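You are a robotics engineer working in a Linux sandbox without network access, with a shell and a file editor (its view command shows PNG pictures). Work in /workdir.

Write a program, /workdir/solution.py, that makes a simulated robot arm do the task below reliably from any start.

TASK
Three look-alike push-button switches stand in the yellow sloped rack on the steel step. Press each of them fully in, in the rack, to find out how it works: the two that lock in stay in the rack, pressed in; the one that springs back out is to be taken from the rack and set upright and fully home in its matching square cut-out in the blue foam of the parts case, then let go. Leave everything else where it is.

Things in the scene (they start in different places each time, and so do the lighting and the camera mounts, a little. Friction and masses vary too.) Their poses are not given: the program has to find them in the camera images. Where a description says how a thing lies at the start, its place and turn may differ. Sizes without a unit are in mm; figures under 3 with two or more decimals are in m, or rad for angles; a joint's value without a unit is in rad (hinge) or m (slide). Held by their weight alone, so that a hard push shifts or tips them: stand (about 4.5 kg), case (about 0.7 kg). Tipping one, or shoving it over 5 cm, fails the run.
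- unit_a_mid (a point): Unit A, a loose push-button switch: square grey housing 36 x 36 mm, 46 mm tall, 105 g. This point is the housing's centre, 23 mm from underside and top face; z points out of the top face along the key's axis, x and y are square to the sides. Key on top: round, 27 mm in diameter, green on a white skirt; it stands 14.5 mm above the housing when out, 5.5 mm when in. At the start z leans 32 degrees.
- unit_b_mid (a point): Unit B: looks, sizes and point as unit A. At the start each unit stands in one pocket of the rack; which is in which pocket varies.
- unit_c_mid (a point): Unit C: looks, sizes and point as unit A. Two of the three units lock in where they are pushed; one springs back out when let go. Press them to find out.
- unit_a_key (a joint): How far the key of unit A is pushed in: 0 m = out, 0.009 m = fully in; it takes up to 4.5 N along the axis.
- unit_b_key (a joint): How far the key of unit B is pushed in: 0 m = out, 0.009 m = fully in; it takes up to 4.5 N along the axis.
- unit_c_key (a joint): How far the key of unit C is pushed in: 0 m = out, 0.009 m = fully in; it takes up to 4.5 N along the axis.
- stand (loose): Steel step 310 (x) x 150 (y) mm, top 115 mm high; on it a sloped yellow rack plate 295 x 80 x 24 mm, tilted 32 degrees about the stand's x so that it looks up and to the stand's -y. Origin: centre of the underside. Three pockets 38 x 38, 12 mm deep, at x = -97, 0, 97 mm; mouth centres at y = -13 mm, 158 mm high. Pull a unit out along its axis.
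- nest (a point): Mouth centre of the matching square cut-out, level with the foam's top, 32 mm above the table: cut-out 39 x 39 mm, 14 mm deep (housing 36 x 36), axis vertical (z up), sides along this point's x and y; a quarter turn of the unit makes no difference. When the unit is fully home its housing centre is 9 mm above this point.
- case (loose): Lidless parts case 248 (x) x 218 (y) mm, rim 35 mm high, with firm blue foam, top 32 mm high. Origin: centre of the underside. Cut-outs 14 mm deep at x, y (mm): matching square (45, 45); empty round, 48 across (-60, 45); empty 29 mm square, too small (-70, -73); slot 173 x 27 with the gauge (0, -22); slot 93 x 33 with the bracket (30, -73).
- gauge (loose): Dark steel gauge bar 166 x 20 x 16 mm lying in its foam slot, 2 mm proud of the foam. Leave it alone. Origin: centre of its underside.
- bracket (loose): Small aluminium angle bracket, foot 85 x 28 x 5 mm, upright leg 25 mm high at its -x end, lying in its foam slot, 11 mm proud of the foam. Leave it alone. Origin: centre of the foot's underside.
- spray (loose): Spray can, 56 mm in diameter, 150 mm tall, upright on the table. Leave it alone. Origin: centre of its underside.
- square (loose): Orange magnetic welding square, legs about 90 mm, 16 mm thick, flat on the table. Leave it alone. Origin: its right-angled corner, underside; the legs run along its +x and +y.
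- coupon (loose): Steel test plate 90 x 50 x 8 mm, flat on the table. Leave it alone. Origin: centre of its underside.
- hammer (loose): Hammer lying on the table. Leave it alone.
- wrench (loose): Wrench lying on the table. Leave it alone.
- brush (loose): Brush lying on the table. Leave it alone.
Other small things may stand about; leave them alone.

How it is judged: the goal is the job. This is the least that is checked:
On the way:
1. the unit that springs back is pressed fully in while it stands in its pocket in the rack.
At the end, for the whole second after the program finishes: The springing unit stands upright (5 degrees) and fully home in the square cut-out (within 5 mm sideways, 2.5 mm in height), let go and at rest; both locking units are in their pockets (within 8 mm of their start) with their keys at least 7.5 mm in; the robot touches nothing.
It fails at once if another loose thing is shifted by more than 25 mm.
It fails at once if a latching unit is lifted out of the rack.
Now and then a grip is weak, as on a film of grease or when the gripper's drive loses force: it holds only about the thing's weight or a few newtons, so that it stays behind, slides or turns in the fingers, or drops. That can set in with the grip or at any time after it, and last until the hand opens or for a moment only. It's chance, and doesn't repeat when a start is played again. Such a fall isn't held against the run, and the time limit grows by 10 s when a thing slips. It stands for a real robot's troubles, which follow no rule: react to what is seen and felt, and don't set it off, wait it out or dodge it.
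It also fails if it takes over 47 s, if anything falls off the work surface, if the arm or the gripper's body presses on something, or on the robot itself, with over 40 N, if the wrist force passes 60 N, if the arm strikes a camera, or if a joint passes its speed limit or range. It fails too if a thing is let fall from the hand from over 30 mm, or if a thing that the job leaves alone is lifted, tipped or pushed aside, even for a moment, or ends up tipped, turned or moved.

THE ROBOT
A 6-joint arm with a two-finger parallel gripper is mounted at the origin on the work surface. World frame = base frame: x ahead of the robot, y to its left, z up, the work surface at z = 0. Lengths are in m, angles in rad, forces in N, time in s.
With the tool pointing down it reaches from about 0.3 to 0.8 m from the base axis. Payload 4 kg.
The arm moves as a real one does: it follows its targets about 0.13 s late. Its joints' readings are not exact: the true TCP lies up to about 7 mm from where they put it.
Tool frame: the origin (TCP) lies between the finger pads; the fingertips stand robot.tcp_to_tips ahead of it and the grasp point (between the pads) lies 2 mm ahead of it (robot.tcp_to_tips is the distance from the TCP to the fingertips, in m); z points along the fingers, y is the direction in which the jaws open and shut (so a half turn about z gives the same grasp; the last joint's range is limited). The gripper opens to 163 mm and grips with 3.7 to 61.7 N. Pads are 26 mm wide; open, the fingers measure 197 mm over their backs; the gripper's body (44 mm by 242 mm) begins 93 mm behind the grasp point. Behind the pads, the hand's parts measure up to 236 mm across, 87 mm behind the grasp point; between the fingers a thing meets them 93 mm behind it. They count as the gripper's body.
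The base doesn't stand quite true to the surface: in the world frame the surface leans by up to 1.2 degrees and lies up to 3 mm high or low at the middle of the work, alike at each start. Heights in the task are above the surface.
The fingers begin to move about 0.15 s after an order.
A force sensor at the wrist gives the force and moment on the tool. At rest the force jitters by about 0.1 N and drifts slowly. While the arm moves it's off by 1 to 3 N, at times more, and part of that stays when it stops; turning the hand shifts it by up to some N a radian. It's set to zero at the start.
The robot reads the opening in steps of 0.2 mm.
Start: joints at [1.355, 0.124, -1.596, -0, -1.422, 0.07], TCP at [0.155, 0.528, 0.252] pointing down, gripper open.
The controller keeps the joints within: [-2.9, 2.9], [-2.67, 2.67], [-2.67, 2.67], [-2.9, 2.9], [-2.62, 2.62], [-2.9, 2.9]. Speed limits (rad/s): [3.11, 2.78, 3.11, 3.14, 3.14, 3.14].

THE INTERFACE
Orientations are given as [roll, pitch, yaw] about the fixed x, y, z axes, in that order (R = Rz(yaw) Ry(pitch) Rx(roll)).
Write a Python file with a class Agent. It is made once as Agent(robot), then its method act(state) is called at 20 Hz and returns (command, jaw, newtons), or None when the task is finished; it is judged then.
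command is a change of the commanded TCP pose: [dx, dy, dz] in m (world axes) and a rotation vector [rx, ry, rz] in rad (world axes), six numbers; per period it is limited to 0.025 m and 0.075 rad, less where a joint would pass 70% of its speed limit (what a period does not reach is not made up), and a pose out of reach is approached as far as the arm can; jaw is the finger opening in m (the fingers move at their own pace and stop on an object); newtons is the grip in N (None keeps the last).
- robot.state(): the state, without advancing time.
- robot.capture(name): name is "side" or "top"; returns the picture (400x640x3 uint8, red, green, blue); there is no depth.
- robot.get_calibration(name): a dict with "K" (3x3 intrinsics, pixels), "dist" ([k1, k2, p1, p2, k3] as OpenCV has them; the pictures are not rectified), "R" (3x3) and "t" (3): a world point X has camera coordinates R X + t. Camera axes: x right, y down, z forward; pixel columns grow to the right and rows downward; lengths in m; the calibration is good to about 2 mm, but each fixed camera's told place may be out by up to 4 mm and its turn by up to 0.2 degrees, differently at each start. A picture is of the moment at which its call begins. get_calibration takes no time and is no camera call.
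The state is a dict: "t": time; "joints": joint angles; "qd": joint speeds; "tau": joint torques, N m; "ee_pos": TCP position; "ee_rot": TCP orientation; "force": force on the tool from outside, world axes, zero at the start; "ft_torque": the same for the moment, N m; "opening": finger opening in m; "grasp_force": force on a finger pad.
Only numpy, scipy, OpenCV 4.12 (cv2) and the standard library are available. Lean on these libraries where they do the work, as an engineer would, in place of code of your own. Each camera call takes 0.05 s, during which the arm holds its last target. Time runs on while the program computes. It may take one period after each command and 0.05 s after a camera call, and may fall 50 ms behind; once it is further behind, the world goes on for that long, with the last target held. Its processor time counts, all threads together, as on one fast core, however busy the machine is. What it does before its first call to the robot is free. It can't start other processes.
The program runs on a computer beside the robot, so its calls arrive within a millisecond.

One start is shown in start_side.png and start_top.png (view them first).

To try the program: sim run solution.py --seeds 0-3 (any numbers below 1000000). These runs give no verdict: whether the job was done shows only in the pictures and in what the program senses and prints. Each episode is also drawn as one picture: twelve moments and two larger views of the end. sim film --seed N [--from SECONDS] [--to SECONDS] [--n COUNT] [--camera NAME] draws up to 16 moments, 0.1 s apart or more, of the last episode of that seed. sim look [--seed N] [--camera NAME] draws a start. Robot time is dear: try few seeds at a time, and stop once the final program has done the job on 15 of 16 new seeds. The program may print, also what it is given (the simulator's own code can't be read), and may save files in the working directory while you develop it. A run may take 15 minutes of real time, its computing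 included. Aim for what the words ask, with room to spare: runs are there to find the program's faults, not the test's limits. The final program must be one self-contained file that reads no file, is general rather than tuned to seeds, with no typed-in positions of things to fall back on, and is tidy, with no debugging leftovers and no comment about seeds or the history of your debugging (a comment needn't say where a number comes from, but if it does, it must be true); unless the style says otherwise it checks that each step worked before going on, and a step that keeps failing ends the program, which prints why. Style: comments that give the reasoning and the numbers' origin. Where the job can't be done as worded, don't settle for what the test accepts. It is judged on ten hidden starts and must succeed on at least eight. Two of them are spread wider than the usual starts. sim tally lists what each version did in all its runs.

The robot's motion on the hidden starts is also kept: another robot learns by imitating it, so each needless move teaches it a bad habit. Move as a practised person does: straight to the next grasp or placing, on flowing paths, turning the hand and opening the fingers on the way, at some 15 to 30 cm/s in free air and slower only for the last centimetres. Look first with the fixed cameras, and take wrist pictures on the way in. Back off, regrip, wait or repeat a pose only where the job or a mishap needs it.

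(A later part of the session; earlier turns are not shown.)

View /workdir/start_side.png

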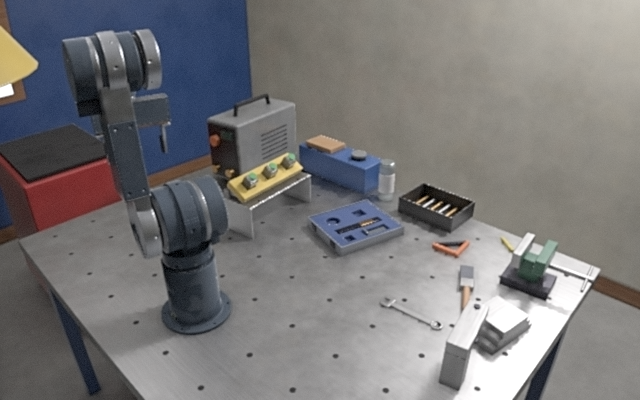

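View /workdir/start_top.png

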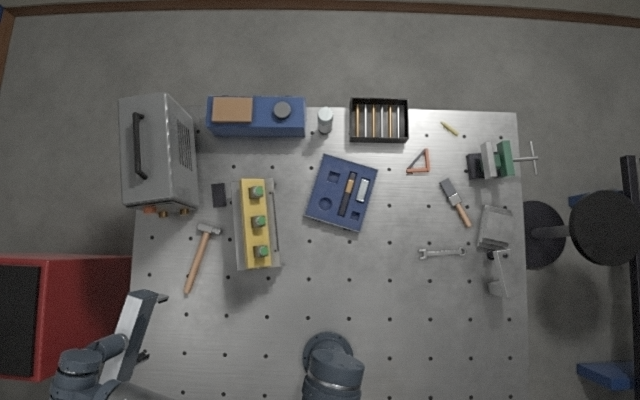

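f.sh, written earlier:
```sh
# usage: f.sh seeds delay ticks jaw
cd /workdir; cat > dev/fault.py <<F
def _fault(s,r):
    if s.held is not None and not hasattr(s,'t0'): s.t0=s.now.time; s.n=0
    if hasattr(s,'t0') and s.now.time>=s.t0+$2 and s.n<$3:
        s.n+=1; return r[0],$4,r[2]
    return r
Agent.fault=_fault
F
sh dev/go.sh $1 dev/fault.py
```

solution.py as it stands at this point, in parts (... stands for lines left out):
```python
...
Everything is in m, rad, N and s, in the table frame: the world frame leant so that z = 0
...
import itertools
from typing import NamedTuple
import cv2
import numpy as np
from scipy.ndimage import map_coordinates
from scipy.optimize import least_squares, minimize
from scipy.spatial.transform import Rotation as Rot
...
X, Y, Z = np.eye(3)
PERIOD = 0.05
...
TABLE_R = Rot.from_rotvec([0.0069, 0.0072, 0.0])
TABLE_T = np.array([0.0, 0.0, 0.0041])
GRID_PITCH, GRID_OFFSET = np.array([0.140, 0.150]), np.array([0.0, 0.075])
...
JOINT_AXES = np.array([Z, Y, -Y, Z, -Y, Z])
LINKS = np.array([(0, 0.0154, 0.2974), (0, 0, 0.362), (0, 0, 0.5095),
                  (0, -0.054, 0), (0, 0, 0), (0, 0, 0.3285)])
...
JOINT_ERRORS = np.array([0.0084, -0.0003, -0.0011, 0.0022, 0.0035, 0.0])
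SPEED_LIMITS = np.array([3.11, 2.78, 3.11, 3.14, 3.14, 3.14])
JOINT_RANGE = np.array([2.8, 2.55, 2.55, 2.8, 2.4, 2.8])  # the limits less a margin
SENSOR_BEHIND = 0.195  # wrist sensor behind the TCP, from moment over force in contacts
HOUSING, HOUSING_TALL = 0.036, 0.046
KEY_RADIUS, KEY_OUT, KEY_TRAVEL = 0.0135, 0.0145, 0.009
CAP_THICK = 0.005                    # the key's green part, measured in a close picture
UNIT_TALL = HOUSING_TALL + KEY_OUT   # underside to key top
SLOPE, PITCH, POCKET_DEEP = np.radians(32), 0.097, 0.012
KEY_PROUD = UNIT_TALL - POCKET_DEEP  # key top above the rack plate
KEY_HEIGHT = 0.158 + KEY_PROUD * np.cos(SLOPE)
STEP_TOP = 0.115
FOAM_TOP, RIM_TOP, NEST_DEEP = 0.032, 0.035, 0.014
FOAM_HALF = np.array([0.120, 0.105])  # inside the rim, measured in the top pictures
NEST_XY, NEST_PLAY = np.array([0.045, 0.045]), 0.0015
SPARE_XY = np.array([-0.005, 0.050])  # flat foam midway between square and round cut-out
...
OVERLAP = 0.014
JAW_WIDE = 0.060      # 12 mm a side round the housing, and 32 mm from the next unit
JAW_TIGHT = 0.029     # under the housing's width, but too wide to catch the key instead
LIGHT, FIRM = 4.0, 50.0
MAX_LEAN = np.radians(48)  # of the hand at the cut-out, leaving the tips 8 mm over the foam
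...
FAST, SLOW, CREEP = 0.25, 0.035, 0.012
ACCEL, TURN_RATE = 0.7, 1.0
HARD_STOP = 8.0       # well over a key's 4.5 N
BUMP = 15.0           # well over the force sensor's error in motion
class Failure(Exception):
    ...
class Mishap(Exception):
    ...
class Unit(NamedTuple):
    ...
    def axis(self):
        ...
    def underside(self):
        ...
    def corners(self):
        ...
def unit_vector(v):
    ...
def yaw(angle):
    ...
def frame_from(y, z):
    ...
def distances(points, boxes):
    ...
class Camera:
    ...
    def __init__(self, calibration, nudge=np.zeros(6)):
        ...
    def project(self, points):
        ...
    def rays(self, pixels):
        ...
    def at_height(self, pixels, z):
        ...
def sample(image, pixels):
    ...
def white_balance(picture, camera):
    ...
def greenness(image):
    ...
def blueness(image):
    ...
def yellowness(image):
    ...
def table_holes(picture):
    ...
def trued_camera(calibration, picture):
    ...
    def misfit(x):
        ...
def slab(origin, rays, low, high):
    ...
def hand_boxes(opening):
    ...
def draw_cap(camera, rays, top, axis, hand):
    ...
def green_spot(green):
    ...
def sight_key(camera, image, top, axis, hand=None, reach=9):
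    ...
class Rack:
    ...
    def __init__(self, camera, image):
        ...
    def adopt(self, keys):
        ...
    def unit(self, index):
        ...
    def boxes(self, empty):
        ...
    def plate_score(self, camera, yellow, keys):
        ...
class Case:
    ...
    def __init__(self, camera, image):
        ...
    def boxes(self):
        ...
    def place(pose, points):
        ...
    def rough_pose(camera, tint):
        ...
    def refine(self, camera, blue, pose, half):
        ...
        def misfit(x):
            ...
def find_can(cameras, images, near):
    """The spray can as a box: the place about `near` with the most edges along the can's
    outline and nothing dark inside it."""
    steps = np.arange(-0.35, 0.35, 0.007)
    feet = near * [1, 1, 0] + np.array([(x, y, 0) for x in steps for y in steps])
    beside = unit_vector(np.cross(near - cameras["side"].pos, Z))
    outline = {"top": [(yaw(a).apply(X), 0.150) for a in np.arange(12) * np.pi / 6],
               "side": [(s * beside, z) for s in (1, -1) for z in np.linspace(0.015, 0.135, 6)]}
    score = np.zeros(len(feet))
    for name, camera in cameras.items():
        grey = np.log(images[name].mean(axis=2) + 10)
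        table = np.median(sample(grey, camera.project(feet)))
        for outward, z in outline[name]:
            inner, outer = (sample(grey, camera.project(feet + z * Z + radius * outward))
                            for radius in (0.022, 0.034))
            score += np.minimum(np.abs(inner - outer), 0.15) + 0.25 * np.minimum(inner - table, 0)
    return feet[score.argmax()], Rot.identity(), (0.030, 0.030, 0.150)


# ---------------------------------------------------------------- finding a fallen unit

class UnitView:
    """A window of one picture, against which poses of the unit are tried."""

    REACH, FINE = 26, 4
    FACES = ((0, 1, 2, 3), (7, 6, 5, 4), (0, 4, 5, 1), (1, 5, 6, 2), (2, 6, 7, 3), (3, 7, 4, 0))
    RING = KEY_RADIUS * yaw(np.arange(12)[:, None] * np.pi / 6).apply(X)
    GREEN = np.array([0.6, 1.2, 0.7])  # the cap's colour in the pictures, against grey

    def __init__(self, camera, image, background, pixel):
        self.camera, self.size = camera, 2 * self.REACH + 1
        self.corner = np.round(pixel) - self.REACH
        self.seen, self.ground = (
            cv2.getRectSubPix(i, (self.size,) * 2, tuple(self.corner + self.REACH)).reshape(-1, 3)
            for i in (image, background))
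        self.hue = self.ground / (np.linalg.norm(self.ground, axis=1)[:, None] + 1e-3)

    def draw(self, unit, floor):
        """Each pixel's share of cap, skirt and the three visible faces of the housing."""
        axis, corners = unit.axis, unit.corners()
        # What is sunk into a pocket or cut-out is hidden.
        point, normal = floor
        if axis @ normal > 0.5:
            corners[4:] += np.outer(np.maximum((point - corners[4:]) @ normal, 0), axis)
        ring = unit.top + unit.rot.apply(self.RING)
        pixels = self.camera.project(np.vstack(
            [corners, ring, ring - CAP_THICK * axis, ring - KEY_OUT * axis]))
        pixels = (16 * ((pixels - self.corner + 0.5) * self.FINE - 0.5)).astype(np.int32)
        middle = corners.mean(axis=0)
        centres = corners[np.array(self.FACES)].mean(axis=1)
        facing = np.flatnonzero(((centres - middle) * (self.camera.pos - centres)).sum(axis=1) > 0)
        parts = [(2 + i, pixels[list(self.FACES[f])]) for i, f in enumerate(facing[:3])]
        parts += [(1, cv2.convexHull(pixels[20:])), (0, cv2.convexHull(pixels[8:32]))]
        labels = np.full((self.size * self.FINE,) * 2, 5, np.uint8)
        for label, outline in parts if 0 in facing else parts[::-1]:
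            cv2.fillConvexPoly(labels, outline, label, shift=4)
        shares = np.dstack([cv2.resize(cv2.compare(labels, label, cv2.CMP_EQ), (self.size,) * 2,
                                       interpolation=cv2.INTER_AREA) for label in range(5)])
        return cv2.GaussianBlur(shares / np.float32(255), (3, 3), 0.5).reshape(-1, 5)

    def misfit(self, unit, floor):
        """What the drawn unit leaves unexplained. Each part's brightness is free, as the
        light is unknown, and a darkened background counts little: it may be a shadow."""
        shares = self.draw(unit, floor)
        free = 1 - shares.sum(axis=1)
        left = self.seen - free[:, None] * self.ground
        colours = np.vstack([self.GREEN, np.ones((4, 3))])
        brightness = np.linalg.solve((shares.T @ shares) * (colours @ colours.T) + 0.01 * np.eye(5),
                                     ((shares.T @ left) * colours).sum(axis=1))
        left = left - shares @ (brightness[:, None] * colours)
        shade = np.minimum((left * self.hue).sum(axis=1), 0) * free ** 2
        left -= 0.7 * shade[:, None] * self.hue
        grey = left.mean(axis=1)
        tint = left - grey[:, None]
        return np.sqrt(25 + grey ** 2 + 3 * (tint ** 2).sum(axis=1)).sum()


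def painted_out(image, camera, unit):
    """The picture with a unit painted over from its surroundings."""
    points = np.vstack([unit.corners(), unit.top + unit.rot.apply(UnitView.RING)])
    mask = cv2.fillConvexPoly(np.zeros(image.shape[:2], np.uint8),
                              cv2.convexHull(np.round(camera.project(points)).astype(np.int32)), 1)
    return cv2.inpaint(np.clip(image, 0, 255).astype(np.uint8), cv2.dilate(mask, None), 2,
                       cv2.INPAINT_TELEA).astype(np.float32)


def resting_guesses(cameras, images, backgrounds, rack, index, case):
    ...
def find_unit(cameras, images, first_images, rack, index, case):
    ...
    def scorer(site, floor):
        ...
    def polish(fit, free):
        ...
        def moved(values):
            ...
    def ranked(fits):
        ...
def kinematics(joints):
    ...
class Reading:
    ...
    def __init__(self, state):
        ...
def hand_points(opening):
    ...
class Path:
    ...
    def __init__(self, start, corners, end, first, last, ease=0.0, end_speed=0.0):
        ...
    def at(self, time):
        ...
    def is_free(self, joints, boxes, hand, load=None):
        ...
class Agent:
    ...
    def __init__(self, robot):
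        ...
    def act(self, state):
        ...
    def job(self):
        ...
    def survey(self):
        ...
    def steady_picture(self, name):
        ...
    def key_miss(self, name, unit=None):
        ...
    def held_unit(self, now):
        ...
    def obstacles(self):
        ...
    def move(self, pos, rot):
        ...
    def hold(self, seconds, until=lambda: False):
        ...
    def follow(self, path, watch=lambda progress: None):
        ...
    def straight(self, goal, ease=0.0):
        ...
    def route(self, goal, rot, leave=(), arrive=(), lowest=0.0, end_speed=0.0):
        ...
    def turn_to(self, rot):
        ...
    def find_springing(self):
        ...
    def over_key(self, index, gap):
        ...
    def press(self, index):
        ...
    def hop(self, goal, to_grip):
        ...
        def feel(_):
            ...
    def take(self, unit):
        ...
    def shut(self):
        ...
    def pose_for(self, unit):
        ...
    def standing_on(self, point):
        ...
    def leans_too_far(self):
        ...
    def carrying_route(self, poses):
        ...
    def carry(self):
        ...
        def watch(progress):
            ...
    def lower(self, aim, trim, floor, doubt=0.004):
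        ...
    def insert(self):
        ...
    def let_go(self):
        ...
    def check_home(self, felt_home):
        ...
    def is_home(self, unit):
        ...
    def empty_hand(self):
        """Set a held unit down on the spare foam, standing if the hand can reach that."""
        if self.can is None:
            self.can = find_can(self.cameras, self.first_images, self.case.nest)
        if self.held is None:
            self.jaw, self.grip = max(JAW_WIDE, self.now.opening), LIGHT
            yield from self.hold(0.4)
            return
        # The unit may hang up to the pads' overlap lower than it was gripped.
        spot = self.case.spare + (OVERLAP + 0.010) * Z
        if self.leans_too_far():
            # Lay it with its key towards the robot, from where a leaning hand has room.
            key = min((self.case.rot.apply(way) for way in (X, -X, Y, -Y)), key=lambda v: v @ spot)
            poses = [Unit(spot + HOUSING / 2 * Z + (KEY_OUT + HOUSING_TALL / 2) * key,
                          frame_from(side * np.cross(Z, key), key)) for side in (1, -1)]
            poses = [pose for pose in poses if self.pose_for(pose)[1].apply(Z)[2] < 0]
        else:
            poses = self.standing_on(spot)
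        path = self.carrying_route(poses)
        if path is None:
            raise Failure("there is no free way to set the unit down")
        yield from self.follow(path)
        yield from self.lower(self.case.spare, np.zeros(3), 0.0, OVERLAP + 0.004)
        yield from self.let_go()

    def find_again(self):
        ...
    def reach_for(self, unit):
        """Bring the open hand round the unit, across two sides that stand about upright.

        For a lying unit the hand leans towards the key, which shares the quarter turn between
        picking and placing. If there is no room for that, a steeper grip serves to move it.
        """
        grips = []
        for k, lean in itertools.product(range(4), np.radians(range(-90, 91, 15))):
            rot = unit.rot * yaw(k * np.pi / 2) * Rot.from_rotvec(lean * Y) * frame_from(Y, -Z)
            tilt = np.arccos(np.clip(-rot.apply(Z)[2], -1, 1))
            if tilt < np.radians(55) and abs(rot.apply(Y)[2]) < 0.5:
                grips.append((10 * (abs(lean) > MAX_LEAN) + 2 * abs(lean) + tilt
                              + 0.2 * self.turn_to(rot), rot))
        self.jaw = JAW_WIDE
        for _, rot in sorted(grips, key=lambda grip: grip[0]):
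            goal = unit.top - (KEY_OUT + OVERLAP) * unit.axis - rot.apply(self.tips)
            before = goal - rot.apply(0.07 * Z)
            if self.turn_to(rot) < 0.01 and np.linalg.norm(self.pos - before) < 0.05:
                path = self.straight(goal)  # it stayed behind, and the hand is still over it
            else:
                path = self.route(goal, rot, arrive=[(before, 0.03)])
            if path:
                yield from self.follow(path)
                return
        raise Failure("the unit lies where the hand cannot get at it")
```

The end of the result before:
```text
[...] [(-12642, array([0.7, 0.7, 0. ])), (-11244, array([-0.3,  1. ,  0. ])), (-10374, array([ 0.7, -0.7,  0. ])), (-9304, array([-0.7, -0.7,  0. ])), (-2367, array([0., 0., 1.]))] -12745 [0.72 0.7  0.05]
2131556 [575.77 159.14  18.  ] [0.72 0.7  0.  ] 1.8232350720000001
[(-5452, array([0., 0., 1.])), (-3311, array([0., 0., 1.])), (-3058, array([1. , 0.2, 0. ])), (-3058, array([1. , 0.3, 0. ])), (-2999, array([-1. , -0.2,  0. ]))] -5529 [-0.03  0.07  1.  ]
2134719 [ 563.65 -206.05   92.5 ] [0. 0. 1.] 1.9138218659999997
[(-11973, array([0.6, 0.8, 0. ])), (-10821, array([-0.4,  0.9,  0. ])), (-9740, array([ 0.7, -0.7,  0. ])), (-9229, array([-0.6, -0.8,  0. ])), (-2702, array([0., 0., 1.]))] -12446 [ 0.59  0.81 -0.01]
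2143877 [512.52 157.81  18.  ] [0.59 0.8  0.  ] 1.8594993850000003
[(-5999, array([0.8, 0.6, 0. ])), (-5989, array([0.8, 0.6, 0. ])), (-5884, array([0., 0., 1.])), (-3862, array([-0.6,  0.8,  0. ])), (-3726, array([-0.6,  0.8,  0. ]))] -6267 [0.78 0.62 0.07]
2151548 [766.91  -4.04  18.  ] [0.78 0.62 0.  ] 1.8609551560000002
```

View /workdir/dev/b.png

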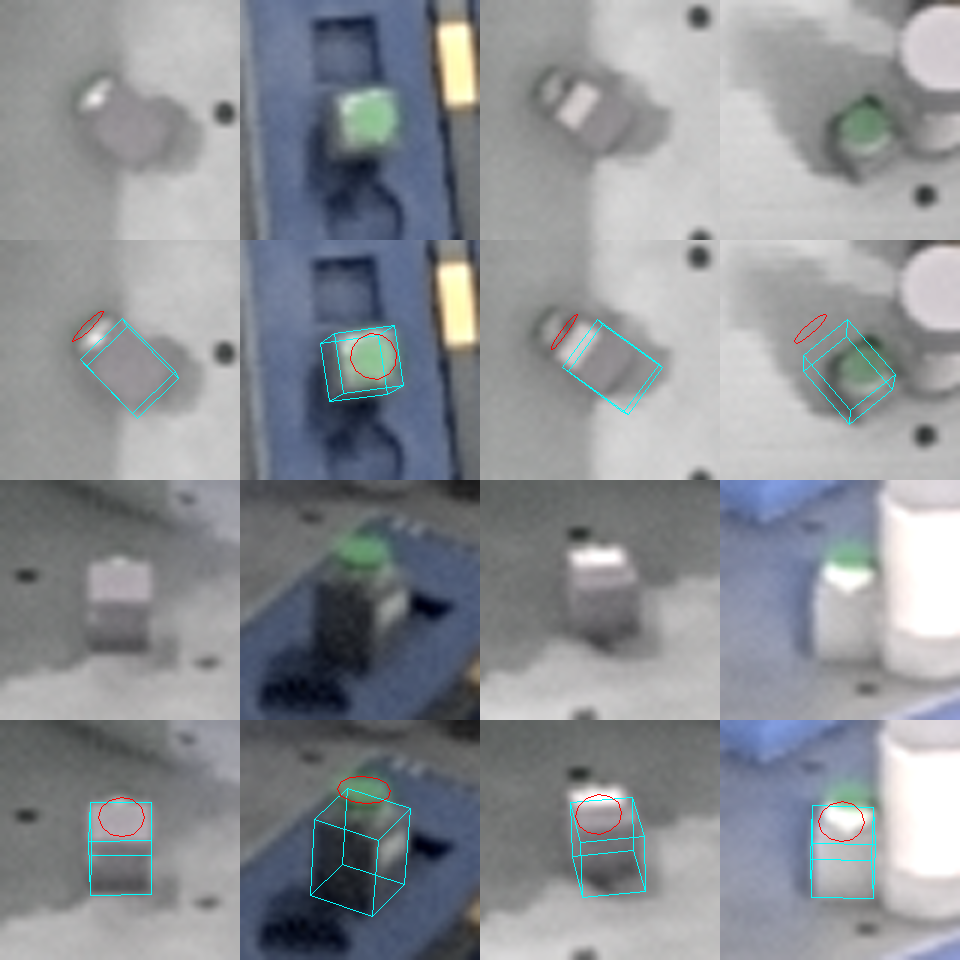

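```bash
cd /workdir; python3 - <<'E'
s=open('solution.py').read()
a=s.index("        colours = np.vstack([self.GREEN");b=s.index("def painted_out")
s=s[:a]+'''        colours = np.linalg.solve(shares.T @ shares + 0.01 * np.eye(5), shares.T @ left)
        plain = np.maximum(colours.mean(axis=1), 0)[:, None] * self.HUES
        left = left - shares @ np.clip(colours, 0.94 * plain, 1.06 * plain)
        shade = np.minimum((left * self.hue).sum(axis=1), 0) * free ** 2
        left -= 0.9 * shade[:, None] * self.hue
        grey = left.mean(axis=1)
        tint = ((left - grey[:, None]) ** 2).sum(axis=1)
        # Colour tells more than brightness, and green most. The 25 is the pixels' noise.
        return np.sqrt(25 + grey ** 2 + 4 * tint + 8 * greenness(left) ** 2).sum()


'''+s[b:]
s=s.replace("    GREEN = np.array([0.6, 1.2, 0.7])  # the cap's colour in the pictures, against grey","    HUES = np.array([(0.8, 1.3, 0.9)] + [(1, 1, 1)] * 4)  # of the parts, as in the pictures")
s=s.replace("8 * greenness(left) ** 2","12 * (left[:, 1] - grey) ** 2")
open('solution.py','w').write(s)
E
python3 dev/fit.py 2131556 2134719 2143877 2151548
```

View /workdir/dev/a.png

```text
[(-13271, array([0.7, 0.7, 0. ])), (-13244, array([0.7, 0.7, 0. ])), (-10657, array([ 0.7, -0.7,  0. ])), (-9283, array([-0.6, -0.8,  0. ])), (-1761, array([0., 0., 1.]))] -13456 [0.72 0.69 0.05]
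2131556 [577.31 158.37  18.  ] [0.72 0.7  0.  ] 2.036622485
[(-13210, array([0., 0., 1.])), (-8668, array([0., 0., 1.])), (-5737, array([0.9, 0.3, 0. ])), (-5693, array([1. , 0.2, 0. ])), (-5009, array([-1. , -0.2,  0. ]))] -13603 [-0.04  0.    1.  ]
2134719 [ 564.58 -206.13   92.5 ] [0. 0. 1.] 2.073293881
[(-12000, array([0.6, 0.8, 0. ])), (-10516, array([-0.4,  0.9,  0. ])), (-10391, array([ 0.8, -0.6,  0. ])), (-9205, array([-0.6, -0.8,  0. ])), (-2077, array([0., 0., 1.]))] -12768 [0.61 0.79 0.02]
2143877 [511.72 158.43  18.  ] [0.58 0.82 0.  ] 1.9919478560000003
[(-10337, array([0., 0., 1.])), (-7316, array([0.7, 0.7, 0. ])), (-4686, array([-0.4,  0.9,  0. ])), (-4451, array([ 0.7, -0.7,  0. ])), (-1223, array([-0.6, -0.8,  0. ]))] -10749 [0.11 0.03 0.99]
2151548 [733.88 -34.04  60.5 ] [0. 0. 1.] 1.9783879309999994
```

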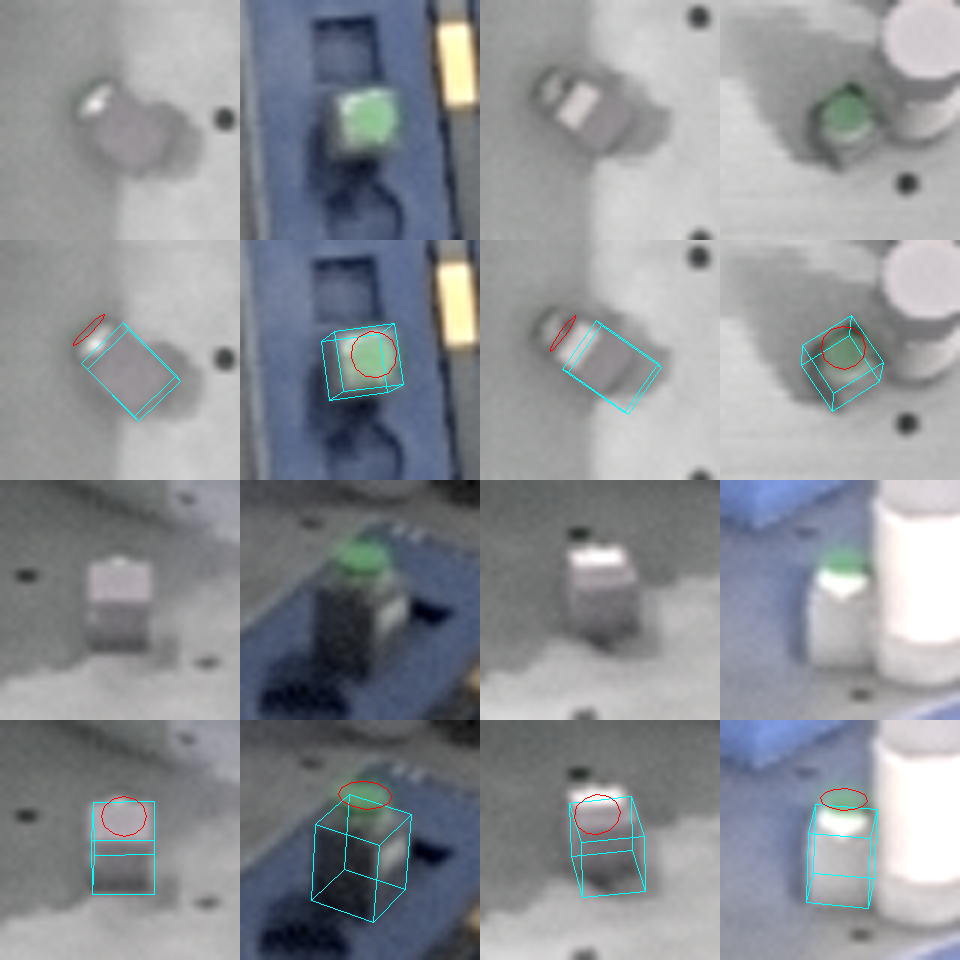

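```bash
cd /workdir; python3 - <<'E'
s=open('solution.py').read()
a=s.index("    def draw(self, unit, floor):");b=s.index("    def misfit(self, unit, floor):")
s=s[:a]+'''    def draw(self, unit, floor):
        """Each pixel's share of cap, skirt, the three visible faces and their labels."""
        axis, corners = unit.axis, unit.corners()
        # What is sunk into a pocket or cut-out is hidden.
        point, normal = floor
        if axis @ normal > 0.5:
            corners[4:] += np.outer(np.maximum((point - corners[4:]) @ normal, 0), axis)
        ring = unit.top + unit.rot.apply(self.RING)
        pixels = self.camera.project(np.vstack([corners, ring, ring - CAP_THICK * axis,
                                                ring - KEY_OUT * axis,
                                                unit.top + unit.rot.apply(self.LABELS)]))
        pixels = (16 * ((pixels - self.corner + 0.5) * self.FINE - 0.5)).astype(np.int32)
        centres = corners[self.FACES].mean(axis=1)
        outward = centres - corners.mean(axis=0)
        facing = np.flatnonzero((outward * (self.camera.pos - centres)).sum(axis=1) > 0)[:3]
        housing = [(2 + i, pixels[self.FACES[f]]) for i, f in enumerate(facing)]
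        housing += [(5 + i, pixels[44:].reshape(4, 4, 2)[f - 2])
                    for i, f in enumerate(facing[facing > 1])]
        key = [(1, cv2.convexHull(pixels[20:44])), (0, cv2.convexHull(pixels[8:32]))]
        parts = np.full((self.size * self.FINE,) * 2, 255, np.uint8)
        for part, outline in housing + key if 0 in facing else key[::-1] + housing:
            cv2.fillConvexPoly(parts, outline, part, shift=4)
        shares = np.dstack([cv2.resize(cv2.inRange(parts, part, part), (self.size,) * 2,
                                       interpolation=cv2.INTER_AREA) for part in range(7)])
        return cv2.GaussianBlur(shares / np.float32(255), (3, 3), 0.5).reshape(-1, 7)

'''+s[b:]
s=s.replace("    FACES = ((0, 1, 2, 3), (7, 6, 5, 4), (0, 4, 5, 1), (1, 5, 6, 2), (2, 6, 7, 3), (3, 7, 4, 0))\n",'''    FACES = np.array([(0, 1, 2, 3), (7, 6, 5, 4),  # top, underside, then +y, -x, -y, +x
                      (0, 4, 5, 1), (1, 5, 6, 2), (2, 6, 7, 3), (3, 7, 4, 0)])
    # The pictures show a white label of about this size on one side; any side may be that one.
    LABELS = np.vstack([yaw(k * np.pi / 2).apply(
        [(x, HOUSING / 2, -KEY_OUT - z) for x, z in
         ((0.013, 0.004), (0.013, 0.018), (-0.013, 0.018), (-0.013, 0.004))]) for k in range(4)])
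''').replace("[(1, 1, 1)] * 4)","[(1, 1, 1)] * 6)").replace("0.01 * np.eye(5)","0.01 * np.eye(7)").replace("REACH, FINE = 26, 4","REACH, FINE = 20, 4")
s=s.replace("range(-90, 91, 15)","range(-135, 136, 15)")
a=s.index("            # Lay it with its key towards");b=s.index("            poses = [pose for pose in poses if")
s=s[:a]+'''            # Lay it with its key away from the stand and the table's far side, which leaves
            # room for a leaning hand.
            keys = sorted((self.case.rot.apply(way) for way in (X, -X, Y, -Y)),
                          key=lambda key: key @ (unit_vector(spot) - self.rack.front))[:2]
            poses = [Unit(spot + HOUSING / 2 * Z + (KEY_OUT + HOUSING_TALL / 2) * key,
                          frame_from(side * np.cross(Z, key), key))
                     for key in keys for side in (1, -1)]
'''+s[b:]
open('solution.py','w').write(s)
t=open('dev/tail.py').read()
t=t.replace("        s.last=t\n","        s.last=t\n        if st['t']>56.5: r=None\n")
open('dev/tail.py','w').write(t)
E
python3 dev/fit.py 2131556 2134719 2143877 2151548; sh dev/f.sh 15 1.7 4 0.045; sh dev/f.sh 13 1.1 4 0.045
```

View /workdir/dev/a.png

```text
[(-6486, array([0.7, 0.7, 0. ])), (-6461, array([0.7, 0.7, 0. ])), (-3670, array([ 0.7, -0.7,  0. ])), (-2396, array([-0.6, -0.8,  0. ])), (6085, array([0., 0., 1.]))] -6578 [0.73 0.68 0.04]
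2131556 [576.52 159.36  18.  ] [0.72 0.7  0.  ] 1.2311657640000002
[(-13867, array([0., 0., 1.])), (-8760, array([0., 0., 1.])), (-6194, array([1. , 0.2, 0. ])), (-6042, array([1. , 0.3, 0. ])), (-5906, array([-1. , -0.3,  0. ]))] -13990 [-0.04 -0.01  1.  ]
2134719 [ 564.39 -206.34   92.5 ] [0. 0. 1.] 1.2609793160000002
[(-14072, array([0.6, 0.8, 0. ])), (-11827, array([0., 0., 1.])), (-11053, array([ 0.8, -0.6,  0. ])), (-10498, array([-0.4,  0.9,  0. ])), (-9431, array([-0.5, -0.9,  0. ]))] -14372 [0.56 0.83 0.06]
2143877 [519.18 168.58  18.  ] [0.6 0.8 0. ] 1.1093519970000005
[(-10444, array([0., 0., 1.])), (-8166, array([0.7, 0.7, 0. ])), (-8047, array([0.7, 0.7, 0. ])), (-8029, array([0.7, 0.7, 0. ])), (-3612, array([-0.7, -0.7,  0. ]))] -10633 [ 0.04 -0.02  1.  ]
2151548 [733.7  -34.06  60.5 ] [0. 0. 1.] 1.229583023
seed 15: ran (41.23 s, 2.73 s of it while the program computed)
  peaks (forces smoothed over 0.04 s; joint_speed as a share of its limit): {'wrist_N': 31.0, 'joint_speed': 0.63}
  printed:
    At 11.3 s: the unit has left the fingers.
      found [643. -38.  50.] [-0.2  -0.98  0.  ] 1.2s
    At 27.1 s: on the cut-out's edge; moving over.
    At 28.1 s: on the cut-out's edge; moving over.
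    At 29.2 s: on the cut-out's edge; moving over.
    At 31.6 s: it is not certain that the unit is home.
    At 34.9 s: the hand ran into something.
      found [484.   7.  50.] [-0.01  1.    0.  ] 1.2s
    Stopped: the unit lies where the hand cannot get at it
    shut@8.6 carry@9.1 empty_hand@11.3 find_again@11.8 reach_for@15.9 shut@21.7 carry@23.3 lower@26.2 insert@27.0 lower@27.4 insert@28.0 lower@28.4 insert@29.1 lower@29.4 insert@30.6 let_go@30.7 empty_hand@31.6 find_again@32.1 empty_hand@34.9 find_again@35.3 | t1.1 s0.9 t- s0.2 s0.5 depth-0.4 depth-0.4 depth-0.1 depth11.5 s0.7
    log 2167704 peak find_springing/hop 3.5 cpu 1.257 q6 2.0
seed 15 drawn, picture: /workdir/pics/film_39_15.png
1 run
seed 13: ran (50.25 s, 4.05 s of it while the program computed)
  peaks (forces smoothed over 0.04 s; joint_speed as a share of its limit): {'wrist_N': 22.32, 'joint_speed': 0.44}
  printed:
    At 10.7 s: the unit has left the fingers.
      found [519. 169.  18.] [0.57 0.82 0.  ] 1.1s
    At 20.2 s: the unit is held too far aslant to be stood up.
      found [ 465. -200.   50.] [-0.07 -1.    0.  ] 1.1s
    At 42.6 s: it is not certain that the unit is home.
      found [ 515. -173.   79.] [0. 0. 1.] 1.2s
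    Done: two keys are locked in and the springing unit is home.
    shut@8.6 carry@9.1 empty_hand@10.7 find_again@11.2 reach_for@14.9 shut@19.7 empty_hand@20.2 lower@23.8 let_go@25.5 find_again@26.4 reach_for@31.2 shut@37.1 carry@37.6 lower@39.9 let_go@41.7 empty_hand@42.6 find_again@43.1 | t- depth-1.8 t- s0.2 s0.1 depth16.6 s0.2
    log 2172086 peak find_springing/hop 3.4 cpu 1.230 q6 2.4
seed 13 drawn, picture: /workdir/pics/film_40_13.png
1 run
```

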